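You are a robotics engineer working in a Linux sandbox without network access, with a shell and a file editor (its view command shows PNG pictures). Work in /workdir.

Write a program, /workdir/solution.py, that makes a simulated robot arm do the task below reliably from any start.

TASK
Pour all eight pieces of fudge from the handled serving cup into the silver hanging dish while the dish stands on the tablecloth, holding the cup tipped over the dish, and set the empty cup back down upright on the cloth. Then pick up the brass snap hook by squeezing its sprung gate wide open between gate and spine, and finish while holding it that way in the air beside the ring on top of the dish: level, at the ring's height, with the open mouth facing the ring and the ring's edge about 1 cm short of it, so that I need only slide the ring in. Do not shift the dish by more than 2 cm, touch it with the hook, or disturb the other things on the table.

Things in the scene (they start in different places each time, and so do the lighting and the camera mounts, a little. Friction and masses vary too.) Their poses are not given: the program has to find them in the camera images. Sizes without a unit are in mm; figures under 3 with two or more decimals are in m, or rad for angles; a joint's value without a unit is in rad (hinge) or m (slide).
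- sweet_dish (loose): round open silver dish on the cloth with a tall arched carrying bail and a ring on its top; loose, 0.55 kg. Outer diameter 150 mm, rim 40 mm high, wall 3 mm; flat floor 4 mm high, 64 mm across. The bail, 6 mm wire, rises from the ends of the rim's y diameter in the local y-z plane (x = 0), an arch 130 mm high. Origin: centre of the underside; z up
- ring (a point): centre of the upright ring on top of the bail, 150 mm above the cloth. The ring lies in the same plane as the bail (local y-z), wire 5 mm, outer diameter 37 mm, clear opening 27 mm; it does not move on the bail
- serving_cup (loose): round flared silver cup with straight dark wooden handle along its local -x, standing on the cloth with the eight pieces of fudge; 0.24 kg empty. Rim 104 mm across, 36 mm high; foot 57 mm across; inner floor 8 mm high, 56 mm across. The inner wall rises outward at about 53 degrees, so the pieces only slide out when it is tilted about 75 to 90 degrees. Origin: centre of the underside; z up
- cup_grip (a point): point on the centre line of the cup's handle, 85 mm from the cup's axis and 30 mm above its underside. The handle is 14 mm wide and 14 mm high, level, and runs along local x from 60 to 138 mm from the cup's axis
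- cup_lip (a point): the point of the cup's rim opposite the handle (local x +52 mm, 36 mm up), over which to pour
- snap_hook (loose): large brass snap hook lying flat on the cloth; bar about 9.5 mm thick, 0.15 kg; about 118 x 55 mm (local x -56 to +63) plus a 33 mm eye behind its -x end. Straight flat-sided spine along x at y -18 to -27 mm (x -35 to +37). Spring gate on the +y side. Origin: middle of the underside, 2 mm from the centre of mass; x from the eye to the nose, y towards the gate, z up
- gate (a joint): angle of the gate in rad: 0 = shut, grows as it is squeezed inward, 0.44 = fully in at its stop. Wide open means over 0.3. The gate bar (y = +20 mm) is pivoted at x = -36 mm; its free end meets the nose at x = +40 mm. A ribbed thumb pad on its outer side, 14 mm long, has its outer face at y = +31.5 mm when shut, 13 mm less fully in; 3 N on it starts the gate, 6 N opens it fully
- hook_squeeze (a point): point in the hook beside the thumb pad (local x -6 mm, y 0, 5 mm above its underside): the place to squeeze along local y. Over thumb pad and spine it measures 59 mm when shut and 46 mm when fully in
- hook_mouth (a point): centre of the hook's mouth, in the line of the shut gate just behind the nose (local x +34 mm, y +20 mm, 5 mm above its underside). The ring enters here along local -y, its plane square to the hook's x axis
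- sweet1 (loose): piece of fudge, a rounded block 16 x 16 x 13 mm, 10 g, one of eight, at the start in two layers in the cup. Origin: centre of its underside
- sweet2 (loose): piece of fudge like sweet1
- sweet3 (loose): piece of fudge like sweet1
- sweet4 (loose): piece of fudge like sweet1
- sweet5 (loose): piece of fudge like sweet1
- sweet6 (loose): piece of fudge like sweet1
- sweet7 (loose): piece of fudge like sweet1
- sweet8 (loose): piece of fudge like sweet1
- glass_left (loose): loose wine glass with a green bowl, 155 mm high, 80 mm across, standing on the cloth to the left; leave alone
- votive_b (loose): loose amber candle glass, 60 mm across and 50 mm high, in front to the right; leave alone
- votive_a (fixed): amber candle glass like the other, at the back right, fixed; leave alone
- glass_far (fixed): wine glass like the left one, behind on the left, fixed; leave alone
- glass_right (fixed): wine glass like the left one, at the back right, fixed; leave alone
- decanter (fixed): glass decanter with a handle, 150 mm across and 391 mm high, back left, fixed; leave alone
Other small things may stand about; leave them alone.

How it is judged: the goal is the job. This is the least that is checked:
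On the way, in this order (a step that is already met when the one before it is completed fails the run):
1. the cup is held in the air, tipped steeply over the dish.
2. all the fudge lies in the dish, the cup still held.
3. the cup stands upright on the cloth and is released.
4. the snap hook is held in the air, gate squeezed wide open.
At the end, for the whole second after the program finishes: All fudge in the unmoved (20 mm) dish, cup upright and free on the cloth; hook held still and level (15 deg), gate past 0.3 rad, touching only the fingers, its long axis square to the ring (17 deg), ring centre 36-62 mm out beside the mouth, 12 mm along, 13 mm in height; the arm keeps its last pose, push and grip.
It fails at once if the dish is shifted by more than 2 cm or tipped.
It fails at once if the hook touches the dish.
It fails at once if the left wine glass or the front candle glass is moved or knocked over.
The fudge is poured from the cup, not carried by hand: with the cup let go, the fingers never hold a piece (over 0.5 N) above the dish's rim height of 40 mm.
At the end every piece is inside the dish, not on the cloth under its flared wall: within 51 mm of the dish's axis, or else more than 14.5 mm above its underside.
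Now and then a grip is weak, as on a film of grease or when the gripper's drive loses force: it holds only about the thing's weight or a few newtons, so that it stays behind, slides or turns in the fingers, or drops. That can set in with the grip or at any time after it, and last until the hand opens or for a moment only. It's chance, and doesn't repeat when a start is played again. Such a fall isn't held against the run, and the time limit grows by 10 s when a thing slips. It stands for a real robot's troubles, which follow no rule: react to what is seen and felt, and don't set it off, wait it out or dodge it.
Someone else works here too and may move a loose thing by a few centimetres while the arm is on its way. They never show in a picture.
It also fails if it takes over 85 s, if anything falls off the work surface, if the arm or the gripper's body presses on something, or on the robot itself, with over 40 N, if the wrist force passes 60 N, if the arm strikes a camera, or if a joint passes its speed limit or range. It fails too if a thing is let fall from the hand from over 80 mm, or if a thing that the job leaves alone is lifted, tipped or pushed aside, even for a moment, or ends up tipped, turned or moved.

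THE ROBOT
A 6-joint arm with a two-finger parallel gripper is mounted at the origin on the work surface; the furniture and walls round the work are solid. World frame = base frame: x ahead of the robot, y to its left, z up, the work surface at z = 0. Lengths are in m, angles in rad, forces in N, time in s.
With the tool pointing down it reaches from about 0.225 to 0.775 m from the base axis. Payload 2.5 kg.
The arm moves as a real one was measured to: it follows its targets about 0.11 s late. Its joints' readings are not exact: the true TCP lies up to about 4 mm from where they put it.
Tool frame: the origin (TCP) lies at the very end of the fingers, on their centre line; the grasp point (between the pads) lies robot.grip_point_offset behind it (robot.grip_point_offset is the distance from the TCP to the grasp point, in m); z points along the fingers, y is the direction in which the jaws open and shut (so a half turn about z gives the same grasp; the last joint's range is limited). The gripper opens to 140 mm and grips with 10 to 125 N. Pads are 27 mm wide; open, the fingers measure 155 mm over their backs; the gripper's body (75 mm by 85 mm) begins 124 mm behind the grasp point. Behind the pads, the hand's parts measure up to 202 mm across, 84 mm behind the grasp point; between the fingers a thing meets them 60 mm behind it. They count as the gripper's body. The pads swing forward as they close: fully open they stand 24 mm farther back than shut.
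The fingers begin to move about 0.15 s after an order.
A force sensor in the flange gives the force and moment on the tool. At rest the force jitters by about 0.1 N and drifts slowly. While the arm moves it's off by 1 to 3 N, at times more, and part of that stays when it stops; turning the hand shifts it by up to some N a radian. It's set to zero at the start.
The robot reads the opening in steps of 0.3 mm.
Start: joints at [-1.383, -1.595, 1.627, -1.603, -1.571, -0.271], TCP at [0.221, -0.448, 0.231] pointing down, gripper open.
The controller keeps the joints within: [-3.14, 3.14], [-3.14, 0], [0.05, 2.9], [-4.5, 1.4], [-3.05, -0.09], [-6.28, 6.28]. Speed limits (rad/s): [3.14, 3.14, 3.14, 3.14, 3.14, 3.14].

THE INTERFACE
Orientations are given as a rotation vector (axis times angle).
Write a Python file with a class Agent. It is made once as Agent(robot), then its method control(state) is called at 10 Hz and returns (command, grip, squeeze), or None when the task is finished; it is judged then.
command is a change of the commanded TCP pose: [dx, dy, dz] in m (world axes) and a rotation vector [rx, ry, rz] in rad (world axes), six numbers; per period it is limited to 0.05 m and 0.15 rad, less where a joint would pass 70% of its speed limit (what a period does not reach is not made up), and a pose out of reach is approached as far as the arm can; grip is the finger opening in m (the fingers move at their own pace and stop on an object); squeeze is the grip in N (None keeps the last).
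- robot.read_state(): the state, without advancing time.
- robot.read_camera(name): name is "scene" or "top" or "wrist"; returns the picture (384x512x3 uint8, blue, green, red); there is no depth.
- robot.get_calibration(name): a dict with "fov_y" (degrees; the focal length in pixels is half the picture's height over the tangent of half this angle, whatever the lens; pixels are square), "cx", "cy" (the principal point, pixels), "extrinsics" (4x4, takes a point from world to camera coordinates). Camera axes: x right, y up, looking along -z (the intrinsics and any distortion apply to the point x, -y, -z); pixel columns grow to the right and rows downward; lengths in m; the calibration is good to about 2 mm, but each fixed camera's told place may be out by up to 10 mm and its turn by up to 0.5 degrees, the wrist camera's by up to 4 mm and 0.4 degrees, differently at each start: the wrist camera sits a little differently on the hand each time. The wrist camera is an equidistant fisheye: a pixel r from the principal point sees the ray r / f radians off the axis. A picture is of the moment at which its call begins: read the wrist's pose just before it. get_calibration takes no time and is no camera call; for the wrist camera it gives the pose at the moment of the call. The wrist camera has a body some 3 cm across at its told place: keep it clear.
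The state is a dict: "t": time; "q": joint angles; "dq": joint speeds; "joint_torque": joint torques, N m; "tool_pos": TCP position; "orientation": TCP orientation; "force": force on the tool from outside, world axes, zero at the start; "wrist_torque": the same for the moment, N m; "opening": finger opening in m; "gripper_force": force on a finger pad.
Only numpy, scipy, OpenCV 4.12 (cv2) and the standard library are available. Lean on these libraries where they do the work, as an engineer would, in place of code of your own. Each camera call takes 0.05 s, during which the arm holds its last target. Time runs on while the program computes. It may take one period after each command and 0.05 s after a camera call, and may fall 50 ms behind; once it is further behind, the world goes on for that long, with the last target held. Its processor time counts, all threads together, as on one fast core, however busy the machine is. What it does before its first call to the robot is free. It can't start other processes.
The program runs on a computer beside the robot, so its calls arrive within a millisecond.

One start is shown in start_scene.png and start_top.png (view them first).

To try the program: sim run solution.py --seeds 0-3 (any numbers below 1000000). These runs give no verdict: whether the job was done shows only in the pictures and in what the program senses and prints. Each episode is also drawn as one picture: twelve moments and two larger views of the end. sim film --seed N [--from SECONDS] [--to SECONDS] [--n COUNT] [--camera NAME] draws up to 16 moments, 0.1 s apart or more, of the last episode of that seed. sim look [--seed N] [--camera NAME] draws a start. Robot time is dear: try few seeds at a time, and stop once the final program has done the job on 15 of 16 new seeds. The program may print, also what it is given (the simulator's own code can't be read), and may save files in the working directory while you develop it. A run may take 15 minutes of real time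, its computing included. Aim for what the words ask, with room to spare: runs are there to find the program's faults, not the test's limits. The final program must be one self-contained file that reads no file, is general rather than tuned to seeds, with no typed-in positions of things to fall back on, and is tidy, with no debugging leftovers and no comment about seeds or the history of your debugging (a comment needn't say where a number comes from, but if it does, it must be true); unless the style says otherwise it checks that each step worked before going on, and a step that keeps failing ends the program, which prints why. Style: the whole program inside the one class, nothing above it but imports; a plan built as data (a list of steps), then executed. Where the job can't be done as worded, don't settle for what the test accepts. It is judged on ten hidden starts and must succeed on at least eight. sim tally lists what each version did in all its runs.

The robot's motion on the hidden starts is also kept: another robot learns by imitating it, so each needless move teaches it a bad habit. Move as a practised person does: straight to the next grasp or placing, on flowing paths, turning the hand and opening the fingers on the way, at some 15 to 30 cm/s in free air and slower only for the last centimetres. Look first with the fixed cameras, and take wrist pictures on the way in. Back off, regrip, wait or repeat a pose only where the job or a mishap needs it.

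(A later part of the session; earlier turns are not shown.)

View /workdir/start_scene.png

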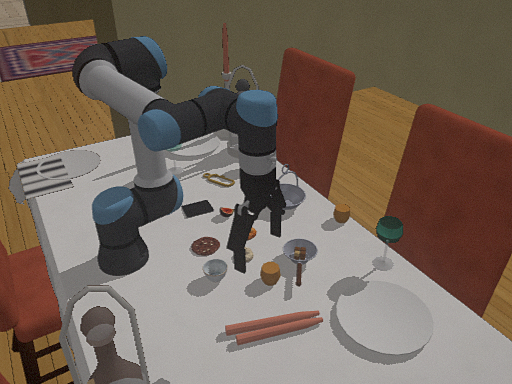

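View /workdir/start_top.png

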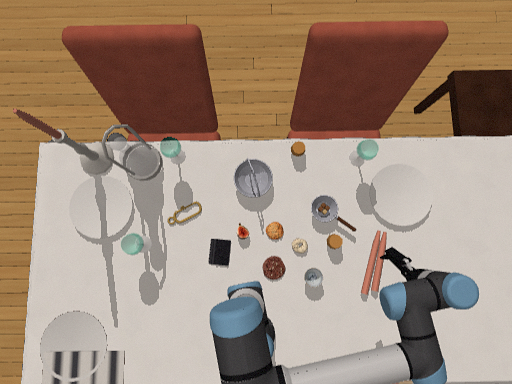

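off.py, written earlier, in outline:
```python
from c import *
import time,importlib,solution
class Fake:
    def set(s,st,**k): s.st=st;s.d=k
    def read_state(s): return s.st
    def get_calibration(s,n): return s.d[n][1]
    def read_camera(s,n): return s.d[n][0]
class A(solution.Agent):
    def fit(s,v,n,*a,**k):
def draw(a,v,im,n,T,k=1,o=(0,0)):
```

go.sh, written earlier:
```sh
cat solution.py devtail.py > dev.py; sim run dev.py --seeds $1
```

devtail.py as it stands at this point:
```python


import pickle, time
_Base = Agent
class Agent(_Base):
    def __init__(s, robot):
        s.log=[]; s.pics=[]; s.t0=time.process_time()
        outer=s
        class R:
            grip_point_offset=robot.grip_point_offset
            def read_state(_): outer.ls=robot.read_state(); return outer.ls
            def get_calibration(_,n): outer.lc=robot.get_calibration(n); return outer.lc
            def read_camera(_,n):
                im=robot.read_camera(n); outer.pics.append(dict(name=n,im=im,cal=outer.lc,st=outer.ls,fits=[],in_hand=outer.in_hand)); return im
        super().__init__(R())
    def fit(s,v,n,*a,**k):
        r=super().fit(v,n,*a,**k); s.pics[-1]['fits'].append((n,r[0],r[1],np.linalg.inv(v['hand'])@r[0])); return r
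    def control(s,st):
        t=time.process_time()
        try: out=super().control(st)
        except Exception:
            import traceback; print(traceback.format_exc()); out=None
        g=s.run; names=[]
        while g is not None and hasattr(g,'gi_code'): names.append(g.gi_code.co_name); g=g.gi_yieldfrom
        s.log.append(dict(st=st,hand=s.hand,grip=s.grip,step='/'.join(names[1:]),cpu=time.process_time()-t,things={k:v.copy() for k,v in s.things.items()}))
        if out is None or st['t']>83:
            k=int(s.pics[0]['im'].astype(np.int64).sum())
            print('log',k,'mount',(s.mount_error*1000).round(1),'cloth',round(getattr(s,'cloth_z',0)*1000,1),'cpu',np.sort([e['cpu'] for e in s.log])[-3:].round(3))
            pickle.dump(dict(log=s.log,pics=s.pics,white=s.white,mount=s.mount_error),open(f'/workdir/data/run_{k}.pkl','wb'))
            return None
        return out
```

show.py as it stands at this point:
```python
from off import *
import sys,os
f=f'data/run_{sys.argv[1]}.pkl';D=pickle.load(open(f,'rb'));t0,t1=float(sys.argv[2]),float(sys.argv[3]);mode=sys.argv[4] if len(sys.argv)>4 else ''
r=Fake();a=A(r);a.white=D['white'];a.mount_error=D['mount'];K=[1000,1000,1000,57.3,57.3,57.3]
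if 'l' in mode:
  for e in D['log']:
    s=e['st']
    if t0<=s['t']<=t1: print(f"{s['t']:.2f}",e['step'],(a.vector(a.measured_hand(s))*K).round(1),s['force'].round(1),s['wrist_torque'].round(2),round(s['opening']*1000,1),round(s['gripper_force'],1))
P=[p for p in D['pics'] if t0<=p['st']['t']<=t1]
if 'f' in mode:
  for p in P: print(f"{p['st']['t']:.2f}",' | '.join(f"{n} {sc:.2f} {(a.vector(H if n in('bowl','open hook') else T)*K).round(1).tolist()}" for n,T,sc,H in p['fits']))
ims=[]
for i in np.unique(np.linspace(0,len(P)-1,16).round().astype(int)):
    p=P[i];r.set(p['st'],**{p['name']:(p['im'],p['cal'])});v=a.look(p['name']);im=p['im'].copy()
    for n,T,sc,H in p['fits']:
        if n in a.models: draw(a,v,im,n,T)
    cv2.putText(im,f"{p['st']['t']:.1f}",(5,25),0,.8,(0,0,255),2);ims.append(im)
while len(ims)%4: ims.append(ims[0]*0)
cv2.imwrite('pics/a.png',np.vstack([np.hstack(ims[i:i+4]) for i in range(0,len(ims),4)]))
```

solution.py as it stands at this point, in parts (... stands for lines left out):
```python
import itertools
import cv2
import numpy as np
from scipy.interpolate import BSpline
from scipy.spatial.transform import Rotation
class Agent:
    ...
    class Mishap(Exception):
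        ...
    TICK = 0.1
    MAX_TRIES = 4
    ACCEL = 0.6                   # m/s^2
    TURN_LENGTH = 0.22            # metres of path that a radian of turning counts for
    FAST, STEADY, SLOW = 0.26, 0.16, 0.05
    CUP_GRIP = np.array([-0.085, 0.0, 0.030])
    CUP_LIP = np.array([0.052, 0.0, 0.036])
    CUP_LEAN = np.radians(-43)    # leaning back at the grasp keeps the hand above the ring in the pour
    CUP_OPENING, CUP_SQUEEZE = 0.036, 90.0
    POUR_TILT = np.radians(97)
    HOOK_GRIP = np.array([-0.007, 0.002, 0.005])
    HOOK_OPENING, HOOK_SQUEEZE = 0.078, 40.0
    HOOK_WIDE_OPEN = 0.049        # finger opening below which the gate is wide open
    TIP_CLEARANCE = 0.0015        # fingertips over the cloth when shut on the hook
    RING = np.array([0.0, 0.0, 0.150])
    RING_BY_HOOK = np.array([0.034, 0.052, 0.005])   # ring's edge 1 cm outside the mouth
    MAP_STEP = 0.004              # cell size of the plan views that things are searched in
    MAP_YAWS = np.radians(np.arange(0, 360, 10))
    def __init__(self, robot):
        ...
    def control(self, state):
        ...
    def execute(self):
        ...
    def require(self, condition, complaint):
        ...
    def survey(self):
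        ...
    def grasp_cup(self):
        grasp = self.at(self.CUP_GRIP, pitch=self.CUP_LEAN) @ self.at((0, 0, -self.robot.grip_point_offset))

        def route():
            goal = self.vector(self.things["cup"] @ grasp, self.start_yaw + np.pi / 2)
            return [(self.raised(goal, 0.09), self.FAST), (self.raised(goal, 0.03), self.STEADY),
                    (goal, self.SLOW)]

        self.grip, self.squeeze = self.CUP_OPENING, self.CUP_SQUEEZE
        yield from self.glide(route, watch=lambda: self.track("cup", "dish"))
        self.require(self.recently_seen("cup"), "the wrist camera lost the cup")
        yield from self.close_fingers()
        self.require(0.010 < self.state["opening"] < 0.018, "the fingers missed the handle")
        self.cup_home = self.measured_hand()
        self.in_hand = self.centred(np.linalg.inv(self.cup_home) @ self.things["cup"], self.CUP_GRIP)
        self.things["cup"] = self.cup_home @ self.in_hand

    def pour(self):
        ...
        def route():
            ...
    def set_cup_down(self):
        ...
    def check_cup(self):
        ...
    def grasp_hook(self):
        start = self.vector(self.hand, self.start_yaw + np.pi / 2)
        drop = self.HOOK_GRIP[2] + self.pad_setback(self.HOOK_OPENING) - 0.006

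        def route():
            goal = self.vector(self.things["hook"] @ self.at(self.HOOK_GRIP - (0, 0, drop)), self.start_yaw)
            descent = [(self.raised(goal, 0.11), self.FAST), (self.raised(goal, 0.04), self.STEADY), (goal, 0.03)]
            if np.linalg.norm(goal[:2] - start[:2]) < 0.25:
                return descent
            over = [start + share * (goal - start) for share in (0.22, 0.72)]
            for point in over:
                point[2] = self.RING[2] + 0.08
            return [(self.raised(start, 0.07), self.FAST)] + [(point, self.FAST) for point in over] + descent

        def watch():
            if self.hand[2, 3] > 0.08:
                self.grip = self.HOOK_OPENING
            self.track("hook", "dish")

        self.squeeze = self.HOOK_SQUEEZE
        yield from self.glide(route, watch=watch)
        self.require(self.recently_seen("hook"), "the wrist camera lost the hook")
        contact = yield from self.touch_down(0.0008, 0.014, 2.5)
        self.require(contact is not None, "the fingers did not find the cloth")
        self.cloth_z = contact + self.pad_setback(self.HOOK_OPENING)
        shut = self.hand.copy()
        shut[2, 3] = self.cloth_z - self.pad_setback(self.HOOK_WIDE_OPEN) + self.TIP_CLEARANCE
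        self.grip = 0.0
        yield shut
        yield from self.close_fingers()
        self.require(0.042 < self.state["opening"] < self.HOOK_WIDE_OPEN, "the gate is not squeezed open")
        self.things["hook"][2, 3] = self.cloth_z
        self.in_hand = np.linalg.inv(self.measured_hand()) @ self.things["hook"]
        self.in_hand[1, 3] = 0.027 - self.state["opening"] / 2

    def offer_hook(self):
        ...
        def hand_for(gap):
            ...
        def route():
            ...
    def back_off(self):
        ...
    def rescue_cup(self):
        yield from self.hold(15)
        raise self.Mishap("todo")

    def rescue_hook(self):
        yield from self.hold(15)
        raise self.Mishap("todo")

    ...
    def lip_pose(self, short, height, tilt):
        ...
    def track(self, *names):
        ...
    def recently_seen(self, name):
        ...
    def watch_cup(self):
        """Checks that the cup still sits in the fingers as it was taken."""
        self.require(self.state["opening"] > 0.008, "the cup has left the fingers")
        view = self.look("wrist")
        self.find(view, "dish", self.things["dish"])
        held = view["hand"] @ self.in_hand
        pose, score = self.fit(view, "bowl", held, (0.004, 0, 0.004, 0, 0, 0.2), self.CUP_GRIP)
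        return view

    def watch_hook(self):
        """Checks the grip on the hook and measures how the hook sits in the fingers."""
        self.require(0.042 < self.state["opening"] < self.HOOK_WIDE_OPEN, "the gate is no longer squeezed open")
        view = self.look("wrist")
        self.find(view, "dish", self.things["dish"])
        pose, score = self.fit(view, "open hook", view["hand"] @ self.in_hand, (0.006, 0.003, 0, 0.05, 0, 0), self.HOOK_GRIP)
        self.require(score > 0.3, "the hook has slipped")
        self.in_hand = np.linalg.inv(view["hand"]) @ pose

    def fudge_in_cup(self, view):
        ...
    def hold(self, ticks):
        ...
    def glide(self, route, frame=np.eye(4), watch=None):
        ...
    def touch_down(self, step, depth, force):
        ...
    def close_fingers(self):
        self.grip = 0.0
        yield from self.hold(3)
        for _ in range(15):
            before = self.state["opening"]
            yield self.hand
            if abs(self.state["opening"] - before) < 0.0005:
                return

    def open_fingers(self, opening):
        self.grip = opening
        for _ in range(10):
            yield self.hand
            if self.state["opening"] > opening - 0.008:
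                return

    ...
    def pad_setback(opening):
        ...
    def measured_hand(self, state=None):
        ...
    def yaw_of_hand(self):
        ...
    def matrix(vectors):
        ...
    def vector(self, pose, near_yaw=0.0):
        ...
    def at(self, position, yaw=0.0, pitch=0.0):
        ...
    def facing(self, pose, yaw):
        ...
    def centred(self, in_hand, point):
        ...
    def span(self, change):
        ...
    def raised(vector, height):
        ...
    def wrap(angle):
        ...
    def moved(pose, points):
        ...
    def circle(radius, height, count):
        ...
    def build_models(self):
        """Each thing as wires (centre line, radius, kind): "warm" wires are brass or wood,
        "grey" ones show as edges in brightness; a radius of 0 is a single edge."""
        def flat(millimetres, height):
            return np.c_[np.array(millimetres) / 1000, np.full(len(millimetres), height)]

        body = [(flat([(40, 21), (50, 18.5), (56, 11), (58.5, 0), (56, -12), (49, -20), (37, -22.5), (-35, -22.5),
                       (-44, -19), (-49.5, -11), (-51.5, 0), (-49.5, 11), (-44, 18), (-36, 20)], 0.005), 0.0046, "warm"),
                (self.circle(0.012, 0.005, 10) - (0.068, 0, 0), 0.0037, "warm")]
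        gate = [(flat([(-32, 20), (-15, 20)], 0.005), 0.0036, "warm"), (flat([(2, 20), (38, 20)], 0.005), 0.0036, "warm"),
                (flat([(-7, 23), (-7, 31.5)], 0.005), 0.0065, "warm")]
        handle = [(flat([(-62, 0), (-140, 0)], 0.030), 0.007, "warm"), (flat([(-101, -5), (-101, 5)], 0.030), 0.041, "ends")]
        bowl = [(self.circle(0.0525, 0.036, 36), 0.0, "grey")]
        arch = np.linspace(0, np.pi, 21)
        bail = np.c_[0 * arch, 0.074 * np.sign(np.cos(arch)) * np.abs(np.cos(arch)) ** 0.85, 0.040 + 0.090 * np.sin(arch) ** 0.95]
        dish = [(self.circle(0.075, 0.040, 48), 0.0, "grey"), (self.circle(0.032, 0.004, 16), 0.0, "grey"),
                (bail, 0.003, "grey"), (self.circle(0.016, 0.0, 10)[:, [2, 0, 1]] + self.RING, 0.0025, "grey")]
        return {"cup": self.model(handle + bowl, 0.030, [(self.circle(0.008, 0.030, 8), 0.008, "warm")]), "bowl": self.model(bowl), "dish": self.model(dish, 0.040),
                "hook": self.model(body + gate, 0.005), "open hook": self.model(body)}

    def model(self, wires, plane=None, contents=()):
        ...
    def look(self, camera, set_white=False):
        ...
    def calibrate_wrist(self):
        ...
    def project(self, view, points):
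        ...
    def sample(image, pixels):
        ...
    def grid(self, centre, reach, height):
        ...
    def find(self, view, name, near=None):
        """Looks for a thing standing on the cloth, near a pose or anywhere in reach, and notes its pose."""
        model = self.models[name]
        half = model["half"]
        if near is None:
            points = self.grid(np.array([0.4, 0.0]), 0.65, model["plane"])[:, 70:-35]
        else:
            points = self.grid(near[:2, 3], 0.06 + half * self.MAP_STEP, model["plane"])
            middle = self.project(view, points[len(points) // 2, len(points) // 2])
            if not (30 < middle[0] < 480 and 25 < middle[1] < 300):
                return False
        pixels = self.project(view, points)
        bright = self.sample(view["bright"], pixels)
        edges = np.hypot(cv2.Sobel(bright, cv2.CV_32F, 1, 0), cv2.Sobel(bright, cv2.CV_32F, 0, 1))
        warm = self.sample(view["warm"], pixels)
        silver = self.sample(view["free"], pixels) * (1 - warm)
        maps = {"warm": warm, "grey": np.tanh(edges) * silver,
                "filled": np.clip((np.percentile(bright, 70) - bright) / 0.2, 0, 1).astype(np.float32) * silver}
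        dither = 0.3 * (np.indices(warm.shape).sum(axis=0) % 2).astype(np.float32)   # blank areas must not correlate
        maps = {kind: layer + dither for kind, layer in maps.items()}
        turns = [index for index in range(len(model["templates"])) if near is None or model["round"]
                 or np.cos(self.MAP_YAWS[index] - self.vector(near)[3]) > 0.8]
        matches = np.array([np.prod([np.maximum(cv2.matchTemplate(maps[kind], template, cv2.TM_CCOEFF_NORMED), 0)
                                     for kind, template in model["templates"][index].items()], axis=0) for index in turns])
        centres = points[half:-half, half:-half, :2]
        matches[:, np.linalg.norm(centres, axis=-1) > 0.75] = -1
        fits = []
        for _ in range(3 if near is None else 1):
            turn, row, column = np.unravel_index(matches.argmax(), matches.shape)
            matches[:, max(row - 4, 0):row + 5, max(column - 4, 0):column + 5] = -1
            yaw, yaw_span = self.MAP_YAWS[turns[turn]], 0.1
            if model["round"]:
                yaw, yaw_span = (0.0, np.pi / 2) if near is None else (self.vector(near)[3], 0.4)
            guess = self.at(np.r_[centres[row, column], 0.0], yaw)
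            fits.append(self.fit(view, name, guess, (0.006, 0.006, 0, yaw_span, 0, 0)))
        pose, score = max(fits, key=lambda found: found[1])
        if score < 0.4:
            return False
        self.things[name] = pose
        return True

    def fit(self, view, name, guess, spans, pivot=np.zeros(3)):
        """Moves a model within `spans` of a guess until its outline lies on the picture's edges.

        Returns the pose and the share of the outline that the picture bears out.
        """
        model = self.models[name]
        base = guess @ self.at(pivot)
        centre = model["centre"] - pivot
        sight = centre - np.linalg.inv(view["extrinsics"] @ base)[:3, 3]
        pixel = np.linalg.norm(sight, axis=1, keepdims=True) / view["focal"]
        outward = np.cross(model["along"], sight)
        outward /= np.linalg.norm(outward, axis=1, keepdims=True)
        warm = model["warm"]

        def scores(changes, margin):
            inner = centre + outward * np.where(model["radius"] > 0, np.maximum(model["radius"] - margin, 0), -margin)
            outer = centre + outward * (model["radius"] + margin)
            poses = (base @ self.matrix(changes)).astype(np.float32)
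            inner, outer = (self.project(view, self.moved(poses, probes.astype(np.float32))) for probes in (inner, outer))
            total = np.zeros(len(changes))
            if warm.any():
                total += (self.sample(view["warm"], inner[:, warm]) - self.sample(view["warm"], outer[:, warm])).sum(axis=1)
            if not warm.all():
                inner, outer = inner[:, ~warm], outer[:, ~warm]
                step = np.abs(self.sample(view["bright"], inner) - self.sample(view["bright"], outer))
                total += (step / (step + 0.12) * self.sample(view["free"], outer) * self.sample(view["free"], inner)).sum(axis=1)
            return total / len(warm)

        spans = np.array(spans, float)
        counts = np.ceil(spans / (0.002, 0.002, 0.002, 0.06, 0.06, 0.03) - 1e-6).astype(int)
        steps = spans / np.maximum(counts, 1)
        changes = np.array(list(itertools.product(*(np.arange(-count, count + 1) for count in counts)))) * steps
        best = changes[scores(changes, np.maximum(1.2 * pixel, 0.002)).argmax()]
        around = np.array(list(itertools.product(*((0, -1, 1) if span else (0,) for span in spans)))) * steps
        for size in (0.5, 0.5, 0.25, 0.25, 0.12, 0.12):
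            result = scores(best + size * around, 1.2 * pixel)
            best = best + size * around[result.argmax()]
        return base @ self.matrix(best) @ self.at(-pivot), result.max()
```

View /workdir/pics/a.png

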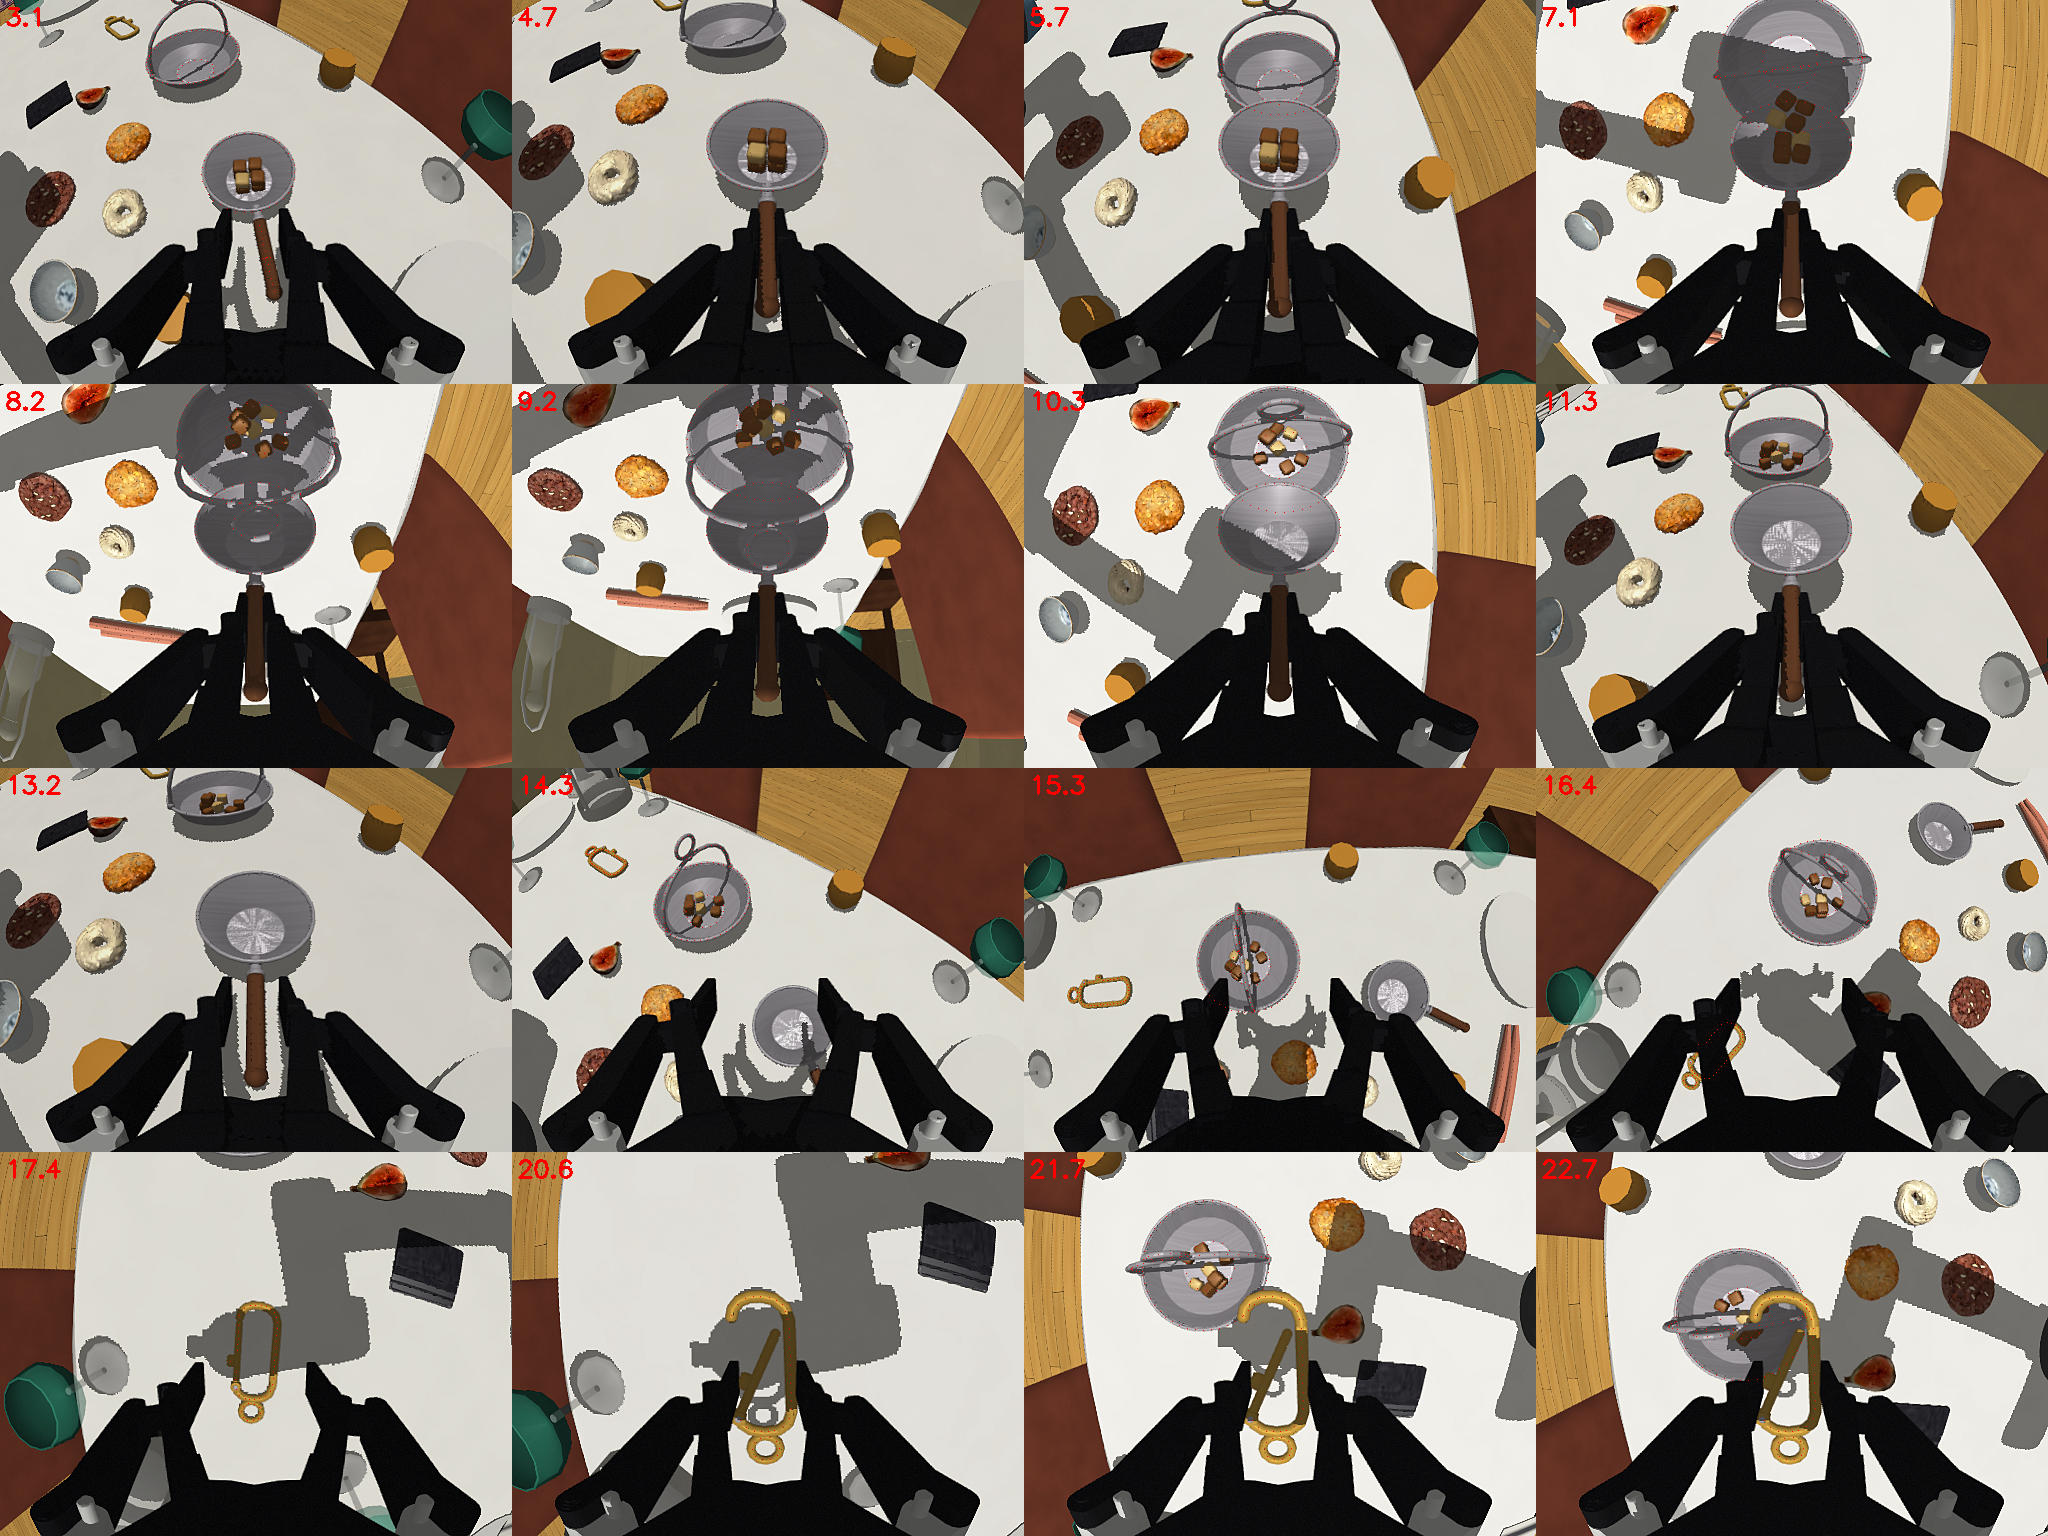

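```bash
cd /workdir; cat > t1.py <<'E'
from off import *
import sys
D=pickle.load(open(f'data/run_{sys.argv[1]}.pkl','rb'));r=Fake();a=A(r);a.fits=[];a.white=D['white'];a.mount_error=D['mount'];K=[1000,1000,1000,57.3,57.3,57.3]
for p in D['pics']:
    r.set(p['st'],**{p['name']:(p['im'],p['cal'])});v=a.look(p['name'])
    for n,T,sc,H in p['fits']:
        t=time.process_time()
        if n=='bowl':
            G=v['hand']@p['in_hand'];P,s=a.fit(v,'cup',G,(.004,0,.004,0,0,.12),a.CUP_GRIP);piv=a.CUP_GRIP
        elif n=='open hook':
            G=T;P,s=a.fit(v,n,G,(.004,.002,.002,.03,0,.15),a.HOOK_GRIP);piv=a.HOOK_GRIP
        elif n=='hook' and sc>.6 and p['name']=='wrist':
            G=T.copy();G[2,3]=0;P,s=a.fit(v,n,G,(.002,.002,.006,0,0,0));piv=np.zeros(3)
        else: continue
        print(f"{p['st']['t']:.1f}",n,round(s,2),(a.vector(np.linalg.inv(G@a.at(piv))@P@a.at(piv))*K).round(1),round(time.process_time()-t,3))
E
python3 t1.py 76291241
```

```text
4.7 bowl 0.6 [-4.2  0.   0.5  0.   0.  -0.7] 0.005
5.0 bowl 0.6 [-4.  -0.   0.   0.   0.  -1.1] 0.005
5.4 bowl 0.6 [-4.  -0.  -0.   0.   0.  -1.9] 0.005
5.7 bowl 0.57 [-3.8  0.  -0.5  0.   0.  -0.4] 0.005
6.1 bowl 0.56 [-3.8 -0.  -1.   0.   0.  -0.6] 0.005
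6.4 bowl 0.5 [-4.   0.   4.5  0.   0.   0.6] 0.005
6.8 bowl 0.48 [-4.  -0.  -0.   0.   0.  -2.4] 0.005
7.1 bowl 0.48 [-4.  -0.   1.3  0.   0.  -1.3] 0.005
7.5 bowl 0.46 [-4.   0.   2.2  0.   0.  -0.9] 0.005
7.8 bowl 0.5 [-4.   0.  -0.   0.   0.  -2.8] 0.005
8.2 bowl 0.52 [-4.   0.   4.2  0.   0.   0.2] 0.005
8.5 bowl 0.48 [-0.5  0.   1.   0.   0.   0.4] 0.005
9.0 bowl 0.49 [-0.5  0.   2.   0.   0.   0.7] 0.004
9.2 bowl 0.48 [-0.5  0.   1.8  0.   0.   0.6] 0.004
9.6 bowl 0.51 [-4.  -0.   4.5  0.   0.   0.9] 0.005
9.9 bowl 0.5 [-4.   0.   3.5  0.   0.  -0.2] 0.005
10.3 bowl 0.51 [-4.  -0.   4.2  0.   0.   0.4] 0.005
10.6 bowl 0.56 [-3.8  0.  -0.5  0.   0.  -0.4] 0.005
11.0 bowl 0.58 [-4.2 -0.   0.5  0.   0.  -0.2] 0.005
11.3 bowl 0.61 [-4.2 -0.   0.5  0.   0.  -1.7] 0.005
11.7 bowl 0.6 [-4.2 -0.   0.2  0.   0.  -0.9] 0.005
12.0 bowl 0.61 [-4.5 -0.   1.   0.   0.  -0.9] 0.005
13.9 hook 0.79 [ 0.2 -0.2  0.2  0.   0.   0. ] 0.003
14.3 hook 0.87 [0. 0. 0. 0. 0. 0.] 0.003
14.6 hook 0.9 [ 1.  -0.3  1.   0.   0.   0. ] 0.003
15.0 hook 0.91 [ 1.2 -0.5  1.5  0.   0.   0. ] 0.003
15.3 hook 0.91 [ 1.5 -0.3  2.   0.   0.   0. ] 0.004
15.7 hook 0.71 [-0.2 -0.  -0.2  0.   0.   0. ] 0.004
16.7 hook 0.77 [-0.8 -0.  -3.   0.   0.   0. ] 0.004
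17.1 hook 0.89 [-0.7 -0.  -2.2  0.   0.   0. ] 0.003
17.4 hook 0.88 [-0.5 -0.2 -3.2  0.   0.   0. ] 0.003
17.8 hook 0.85 [-0.5 -0.  -3.   0.   0.   0. ] 0.003
18.1 hook 0.82 [-1.  -0.2 -3.5  0.   0.   0. ] 0.003
20.3 open hook 0.81 [-0.  -0.  -0.7  0.   0.   0.2] 0.069
20.6 open hook 0.8 [-0.   0.  -0.3  0.   0.  -0.2] 0.095
21.0 open hook 0.8 [-0.  -0.   1.2  0.   0.  -1.3] 0.085
21.3 open hook 0.8 [ 0.  -0.   0.7  0.   0.  -0.8] 0.084
21.7 open hook 0.8 [ 0.  -0.   0.7  0.   0.  -0.7] 0.084
22.0 open hook 0.8 [ 0. -0. -0.  0.  0. -0.] 0.086
22.4 open hook 0.78 [-0.2 -0.   0.   0.   0.  -0.4] 0.085
22.7 open hook 0.77 [-0.2 -0.   0.5  0.   0.  -1.1] 0.096
```

```bash
cd /workdir; python3 - <<'E'
s=open('solution.py').read()
def rep(a,b):
    global s
    assert a in s,a
    s=s.replace(a,b)
rep('''(flat([(-101, -5), (-101, 5)], 0.030), 0.041, "ends")''','''(flat([(-104, -5), (-104, 5)], 0.030), 0.042, "ends")''')
rep('''"bowl": self.model(bowl), ''','')
rep('''        counts = np.ceil(spans / (0.002, 0.002, 0.002, 0.06, 0.06, 0.03) - 1e-6).astype(int)''','''        counts = (spans / (0.002, 0.002, 0.002, 0.05, 0.05, 0.03) / coarseness + 1e-6).astype(int)''')
rep("spans, pivot=np.zeros(3)):","spans, pivot=np.zeros(3), coarseness=1):")
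rep("np.maximum(1.2 * pixel, 0.002))","np.maximum(1.2 * pixel, 0.002 * coarseness))")
rep('''        pose, score = self.fit(view, "bowl", held, (0.004, 0, 0.004, 0, 0, 0.2), self.CUP_GRIP)
''','''        pose, score = self.fit(view, "cup", held, (0.008, 0, 0.004, 0, 0, 0.21), self.CUP_GRIP)
        slip = self.vector(np.linalg.inv(held @ self.at(self.CUP_GRIP)) @ pose @ self.at(self.CUP_GRIP))
        self.require(score > 0.35 and abs(slip[0]) < 0.007 and abs(slip[5]) < 0.1, "the cup has slipped in the fingers")
''')
rep('self.state["opening"] > 0.008, "the cup','self.state["opening"] > 0.006, "the cup')
rep('0.010 < self.state["opening"] < 0.018','0.006 < self.state["opening"] < 0.018')
s=s.replace("0.042 < self.state","0.039 < self.state")
rep("(0.006, 0.003, 0, 0.05, 0, 0), self.HOOK_GRIP)","(0.004, 0.0015, 0.0015, 0.04, 0, 0.15), self.HOOK_GRIP)")
rep('''        self.require(score > 0.3, "the hook has slipped")''','''        self.require(score > 0.55, "the hook has slipped")''')
rep('''        self.grip = 0.0
        yield shut
''','''        yield shut
''')
rep('''        self.things[name] = pose
        return True''','''        if name == "hook" and view["fisheye"] and score > 0.75 and self.hand[2, 3] < 0.13:
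            self.fit(view, name, pose, (0.002, 0.002, 0.006, 0, 0, 0))
        self.things[name] = pose
        return True''')
rep('''        yield from self.hold(15)
''','''        for _ in range(10):
            self.look("wrist")
            yield self.hand
''')
open('solution.py','w').write(s)
E
sed -i "s/print('log',k,/print('log',k,'vz',[round(p['fits'][1][1][2,3]*1000,1) for p in s.pics if len(p['fits'])>1 and p['fits'][1][0]=='hook'],/" devtail.py
sed -i "s/n in('bowl','open hook')/(n=='open hook' or n=='cup' and p['st']['opening']<.02)/" show.py
sh go.sh 10-17
```

```text
seed 10: ran (28.18 s, 0.33 s of it while the program computed)
  peaks (forces smoothed over 0.04 s; joint_speed as a share of its limit): {'wrist_N': 15.03, 'joint_speed': 0.51}
  printed:
    25.4 s, offer hook: the hook does not settle beside the ring
    Giving up: todo
    log 66323388 vz [np.float64(-2.0), np.float64(-3.5), np.float64(-2.5)] mount [-4.5 -1.4 -1.6] cloth -2.7 cpu [0.072 0.073 0.652]
seed 11: ran (23.79 s, 0.34 s of it while the program computed)
  peaks (forces smoothed over 0.04 s; joint_speed as a share of its limit): {'wrist_N': 14.55, 'joint_speed': 0.55}
  printed:
    Done after 22.4 s.
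    log 71918947 vz [np.float64(-5.0)] mount [-0.2 -2.4 -1.1] cloth -2.7 cpu [0.069 0.07  0.487]
seed 12: ran (29.1 s, 0.35 s of it while the program computed)
  peaks (forces smoothed over 0.04 s; joint_speed as a share of its limit): {'wrist_N': 13.15, 'joint_speed': 0.52}
  printed:
    26.3 s, offer hook: the hook does not settle beside the ring
    Giving up: todo
    log 76276781 vz [np.float64(-2.5), np.float64(-2.8), np.float64(-2.5)] mount [-2.3  0.8  3.4] cloth -2.7 cpu [0.059 0.071 0.487]
seed 13: ran (7.74 s, 0.34 s of it while the program computed)
  peaks (forces smoothed over 0.04 s; joint_speed as a share of its limit): {'wrist_N': 3.17, 'joint_speed': 0.33}
  printed:
    4.9 s, pour: the cup has slipped in the fingers
    Giving up: todo
    log 76607728 vz [] mount [ 0.4 -0.   2.6] cloth 0 cpu [0.067 0.073 0.496]
seed 14: ran (7.84 s, 0.34 s of it while the program computed)
  peaks (forces smoothed over 0.04 s; joint_speed as a share of its limit): {'wrist_N': 6.21, 'joint_speed': 0.32}
  printed:
    5.0 s, pour: the cup has slipped in the fingers
    Giving up: todo
    log 65370086 vz [] mount [ 4.2 -1.3 -6. ] cloth 0 cpu [0.054 0.074 0.486]
seed 15: ran (27.46 s, 0.36 s of it while the program computed)
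  peaks (forces smoothed over 0.04 s; joint_speed as a share of its limit): {'wrist_N': 15.51, 'joint_speed': 0.49}
  printed:
    Done after 26.1 s.
    log 67565979 vz [np.float64(-3.2), np.float64(-5.0)] mount [-5.8 -0.   3.5] cloth -2.6 cpu [0.069 0.087 0.493]
seed 16: ran (27.5 s, 0.3 s of it while the program computed)
  peaks (forces smoothed over 0.04 s; joint_speed as a share of its limit): {'wrist_N': 14.26, 'joint_speed': 0.49}; upsets: ['snap_hook was moved 20 mm at 17.1 s']
  printed:
    24.7 s, offer hook: the hook does not settle beside the ring
    Giving up: todo
    log 70402594 vz [np.float64(-1.8), np.float64(-3.0), np.float64(-2.7)] mount [-2.5 -2.3  2.1] cloth -2.6 cpu [0.056 0.075 0.431]
seed 17: ran (24.55 s, 0.4 s of it while the program computed)
  peaks (forces smoothed over 0.04 s; joint_speed as a share of its limit): {'wrist_N': 13.59, 'joint_speed': 0.52}
  printed:
    Done after 23.2 s.
    log 72097041 vz [np.float64(-2.8), np.float64(-2.8)] mount [-2.3  1.9  3.9] cloth -2.6 cpu [0.071 0.097 0.535]
seed 10 drawn, picture: /workdir/pics/film_18_10.png
seed 11 drawn, picture: /workdir/pics/film_18_11.png
seed 12 drawn, picture: /workdir/pics/film_18_12.png
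seed 13 drawn, picture: /workdir/pics/film_18_13.png
seed 14 drawn, picture: /workdir/pics/film_18_14.png
seed 15 drawn, picture: /workdir/pics/film_18_15.png
seed 16 drawn, picture: /workdir/pics/film_18_16.png
seed 17 drawn, picture: /workdir/pics/film_18_17.png
8 run
```

```bash
cd /workdir; python3 show.py 66323388 22 27 f;echo; python3 show.py 76276781 23 27 f; echo; python3 show.py 76607728 3.3 5.3 lf; cp pics/a.png pics/b.png;  python3 show.py 65370086 3.3 5.3 lf
```

View /workdir/pics/b.png

View /workdir/pics/a.png

```text
22.13 open hook 0.78 [4.5, 4.7, 0.2, 2.9, -0.2, -1.6]
22.48 dish 0.53 [606.8, -29.8, 0.0, 74.6, 0.0, 0.0] | open hook 0.78 [4.5, 4.7, 0.4, 2.9, -0.2, -1.6]
22.83 dish 0.65 [607.2, -34.4, 0.0, 78.2, 0.0, 0.0] | open hook 0.78 [4.5, 4.7, -0.7, 2.9, -0.2, -0.7]
23.18 dish 0.59 [604.0, -34.2, 0.0, 76.8, 0.0, 0.0] | open hook 0.79 [4.5, 4.7, 0.2, 2.9, -0.2, -1.6]
23.53 dish 0.59 [604.6, -36.2, 0.0, 78.2, 0.0, 0.0] | open hook 0.77 [4.5, 4.7, 0.4, 2.9, -0.2, -1.8]
23.88 dish 0.59 [605.7, -36.6, 0.0, 78.2, 0.0, 0.0] | open hook 0.78 [4.2, 4.7, -0.8, 2.9, -0.2, -0.7]
24.33 dish 0.58 [608.9, -35.0, 0.0, 77.5, 0.0, 0.0] | open hook 0.78 [4.3, 4.7, -1.0, 2.9, -0.2, -0.7]
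24.78 dish 0.57 [607.6, -36.3, 0.0, 78.5, 0.0, 0.0] | open hook 0.76 [4.3, 4.8, -0.4, 3.1, -0.2, -0.9]
25.13 dish 0.57 [608.8, -35.3, 0.0, 77.5, 0.0, 0.0] | open hook 0.77 [4.2, 4.8, -1.5, 3.1, -0.2, -0.1]
25.38 
25.53 
25.68 
25.83 
25.98 
26.13 
26.28 
26.43 
26.58 
26.73 

23.05 open hook 0.79 [5.0, 4.7, -0.0, 2.6, -0.2, -1.1]
23.40 open hook 0.80 [4.9, 4.7, 0.3, 2.6, -0.2, -1.1]
23.75 dish 0.63 [556.1, 53.6, 0.0, 79.0, 0.0, 0.0] | open hook 0.80 [5.0, 4.7, 0.4, 2.6, -0.2, -1.3]
24.10 dish 0.59 [553.7, 54.1, 0.0, 81.2, 0.0, 0.0] | open hook 0.79 [5.0, 4.7, 0.4, 2.6, -0.2, -1.3]
24.45 dish 0.61 [554.1, 52.1, 0.0, 78.3, 0.0, 0.0] | open hook 0.79 [5.0, 4.7, 0.4, 2.6, -0.2, -1.3]
24.80 dish 0.57 [559.3, 53.4, 0.0, 78.3, 0.0, 0.0] | open hook 0.77 [5.0, 4.7, 0.8, 2.6, -0.2, -1.7]
25.25 dish 0.57 [555.1, 53.4, 0.0, 77.9, 0.0, 0.0] | open hook 0.75 [5.0, 4.7, 0.8, 2.6, -0.2, -1.7]
25.60 dish 0.58 [555.3, 52.1, 0.0, 79.4, 0.0, 0.0] | open hook 0.75 [5.0, 4.7, 0.8, 2.6, -0.2, -1.7]
26.05 dish 0.58 [554.8, 52.4, 0.0, 77.2, 0.0, 0.0] | open hook 0.76 [5.0, 4.7, 0.4, 2.6, -0.2, -1.3]
26.30 
26.45 
26.60 
26.75 
26.90 

3.34 grasp_cup/glide [ 420.9 -272.7   75.6   51.    -0.   -42.7] [ 2.7 -4.3 -0.6] [-1.06  0.62  0.01] 35.9 0.0
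3.44 grasp_cup/glide [ 421.9 -271.4   58.4   51.7    0.   -43. ] [ 2.4 -4.5 -2.2] [-1.12  0.75  0.08] 35.9 0.0
3.59 grasp_cup/glide [ 421.8 -271.    40.7   51.9    0.   -43. ] [ 3.1 -2.8 -0.8] [-1.05  0.71  0.09] 35.9 0.0
3.69 grasp_cup/glide [ 421.5 -271.2   30.3   52.1    0.   -43. ] [ 2.1 -4.1 -2.2] [-1.14  0.76  0.1 ] 35.9 0.0
3.79 grasp_cup/glide [ 421.3 -271.1   21.7   52.1    0.   -43. ] [ 2.3 -3.4 -1.5] [-1.14  0.77  0.08] 35.9 0.0
3.94 grasp_cup/close_fingers/hold [ 421.2 -271.    16.6   52.2    0.   -43. ] [ 1.5 -3.6 -1.2] [-1.12  0.77  0.08] 35.9 0.0
4.04 grasp_cup/close_fingers/hold [ 421.1 -270.8   16.3   52.5    0.   -43. ] [ 2.  -3.3 -1.1] [-1.09  0.74  0.07] 35.9 0.0
4.14 grasp_cup/close_fingers/hold [ 421.  -270.8   16.3   52.5   -0.   -43. ] [ 2.3 -3.3 -1.4] [-1.1   0.75  0.08] 26.1 0.0
4.24 grasp_cup/close_fingers [ 421.  -270.8   16.3   52.5   -0.   -43. ] [ 1.6 -3.2  1.6] [-0.6   0.54  0.23] 10.5 88.6
4.34 pour/glide [ 421.  -270.7   16.3   52.5   -0.   -43. ] [ 1.8 -3.4  0.9] [-0.63  0.56  0.2 ] 10.5 88.5
4.44 pour/glide [ 421.1 -270.6   17.5   52.5    0.   -43. ] [ 3.2 -3.9 -1.3] [-1.08  0.67  0.01] 10.5 85.5
4.54 pour/glide [ 421.7 -270.1   23.3   52.7    0.1  -43. ] [ 1.1 -3.5 -2.4] [-1.24  0.93  0.13] 13.6 9.6
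4.69 pour/glide [ 425.6 -268.3   35.3   53.5    0.   -42.8] [ 0.5 -3.9 -2.8] [-1.26  1.02  0.22] 13.6 6.2
4.79 pour/glide [ 433.1 -264.7   45.7   55.1    0.   -42.6] [ 0.3 -4.4 -2.8] [-1.55  1.08  0.17] 6.1 86.8
4.89 rescue_cup [ 444.  -259.1   54.9   57.4    0.   -42.2] [ 2.3 -4.  -4.3] [-1.81  1.11  0.13] 6.1 86.7
5.09 rescue_cup [ 456.5 -252.2   62.1   59.9   -0.   -41.8] [ 3.3 -3.8 -4.1] [-1.86  0.96  0.08] 6.1 86.7
5.24 rescue_cup [ 456.7 -252.1   62.3   60.     0.   -41.8] [ 2.5 -3.8 -4.6] [-2.    1.05  0.08] 6.1 86.7
3.44 cup 0.77 [465.6, -214.2, 0.0, 52.2, 0.0, 0.0] | dish 0.41 [602.3, 45.7, 0.0, 77.3, 0.0, 0.0]
3.79 cup 0.66 [464.9, -213.5, 0.0, 52.5, 0.0, 0.0]
4.54 cup 0.73 [35.9, 0.0, -64.6, 0.0, 0.0, 43.7]
4.89 dish 0.41 [601.6, 44.8, 0.0, 76.9, 0.0, 0.0] | cup 0.44 [11.3, -0.0, -68.5, 0.0, 0.0, 56.6]
4.94 
5.09 
5.24 
3.34 grasp_cup/glide [ 461.5 -331.8  114.3   59.5    0.   -36.4] [ 0.3 -0.3  1. ] [-1.    0.61 -0.  ] 35.9 0.0
3.44 grasp_cup/glide [ 471.1 -327.5  108.    64.7    0.   -37.9] [0.4 1.4 0.8] [-1.09  0.53 -0.02] 35.9 0.0
3.59 grasp_cup/glide [ 482.3 -321.9  100.2   70.4    0.   -39.6] [-0.5  2.3  1.2] [-1.1   0.53  0.06] 35.9 0.0
3.69 grasp_cup/glide [ 490.7 -318.1   93.9   74.8    0.   -40.9] [ 0.4  2.  -0.4] [-1.2   0.34 -0.  ] 35.9 0.0
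3.79 grasp_cup/glide [ 499.1 -314.2   84.    78.9   -0.   -42.1] [2.6 0.9 0.9] [-1.22  0.15 -0.11] 35.9 0.0
3.94 grasp_cup/glide [ 503.9 -312.3   66.7   81.7    0.   -42.9] [1.6 3.  1.2] [-1.15  0.12 -0.09] 35.9 0.0
4.04 grasp_cup/glide [ 503.  -315.6   52.    82.4   -0.   -43. ] [2.1 0.6 0.5] [-1.35  0.18 -0.03] 35.9 0.0
4.14 grasp_cup/glide [ 502.1 -317.8   37.8   82.7    0.   -43. ] [-0.1  0.7 -0.5] [-1.37  0.18 -0.02] 35.9 0.0
4.29 grasp_cup/glide [ 501.9 -318.2   25.6   82.8    0.   -43. ] [0.6 0.7 0.6] [-1.36  0.18 -0.01] 35.9 0.0
4.39 grasp_cup/close_fingers/hold [ 502.3 -316.5   20.9   82.9    0.   -43. ] [ 0.5  1.5 -0.6] [-1.3   0.16 -0.01] 35.9 0.0
4.49 grasp_cup/close_fingers/hold [ 502.4 -315.4   17.2   82.9    0.   -43. ] [0.4 1.3 0.8] [-1.36  0.19 -0.01] 35.9 0.0
4.59 grasp_cup/close_fingers/hold [ 502.5 -315.2   16.3   82.9    0.   -43. ] [0.5 1.5 0.9] [-1.33  0.17 -0.02] 26.1 0.0
4.69 grasp_cup/close_fingers [ 502.4 -315.2   16.3   82.9    0.   -43. ] [0.6 1.4 2.6] [-0.83  0.08 -0.12] 10.5 88.2
4.79 pour/glide [ 502.5 -315.2   16.4   82.9    0.   -43. ] [0.2 1.4 2.2] [-0.86  0.29  0.08] 10.5 88.2
4.89 pour/glide [ 502.4 -315.1   17.4   82.9    0.   -43. ] [ 0.3  1.7 -4.5] [-2.63  0.36 -0.01] 10.5 87.8
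4.99 rescue_cup [ 502.8 -314.7   23.1   82.9    0.   -43. ] [-0.7  0.7 -5.4] [-2.68  0.39  0.04] 10.5 87.8
5.19 rescue_cup [ 504.8 -313.7   33.7   83.1   -0.   -42.8] [ 0.8  0.8 -4.2] [-2.46  0.3  -0.02] 10.5 87.8
3.44 cup 0.37 [512.8, -241.1, 0.0, 50.3, 0.0, 0.0] | dish 0.42 [595.0, -9.5, 0.0, -80.3, 0.0, 0.0]
3.79 cup 0.54 [510.8, -247.4, 0.0, 82.9, 0.0, 0.0] | dish 0.51 [593.5, -11.6, 0.0, -80.6, 0.0, 0.0]
4.14 cup 0.58 [511.5, -243.6, 0.0, 82.9, 0.0, 0.0] | dish 0.38 [594.6, -4.1, 0.0, -84.2, 0.0, 0.0]
4.99 cup 0.29 [40.5, 0.0, -59.6, 0.0, 0.0, 43.2]
5.04 
5.19
```

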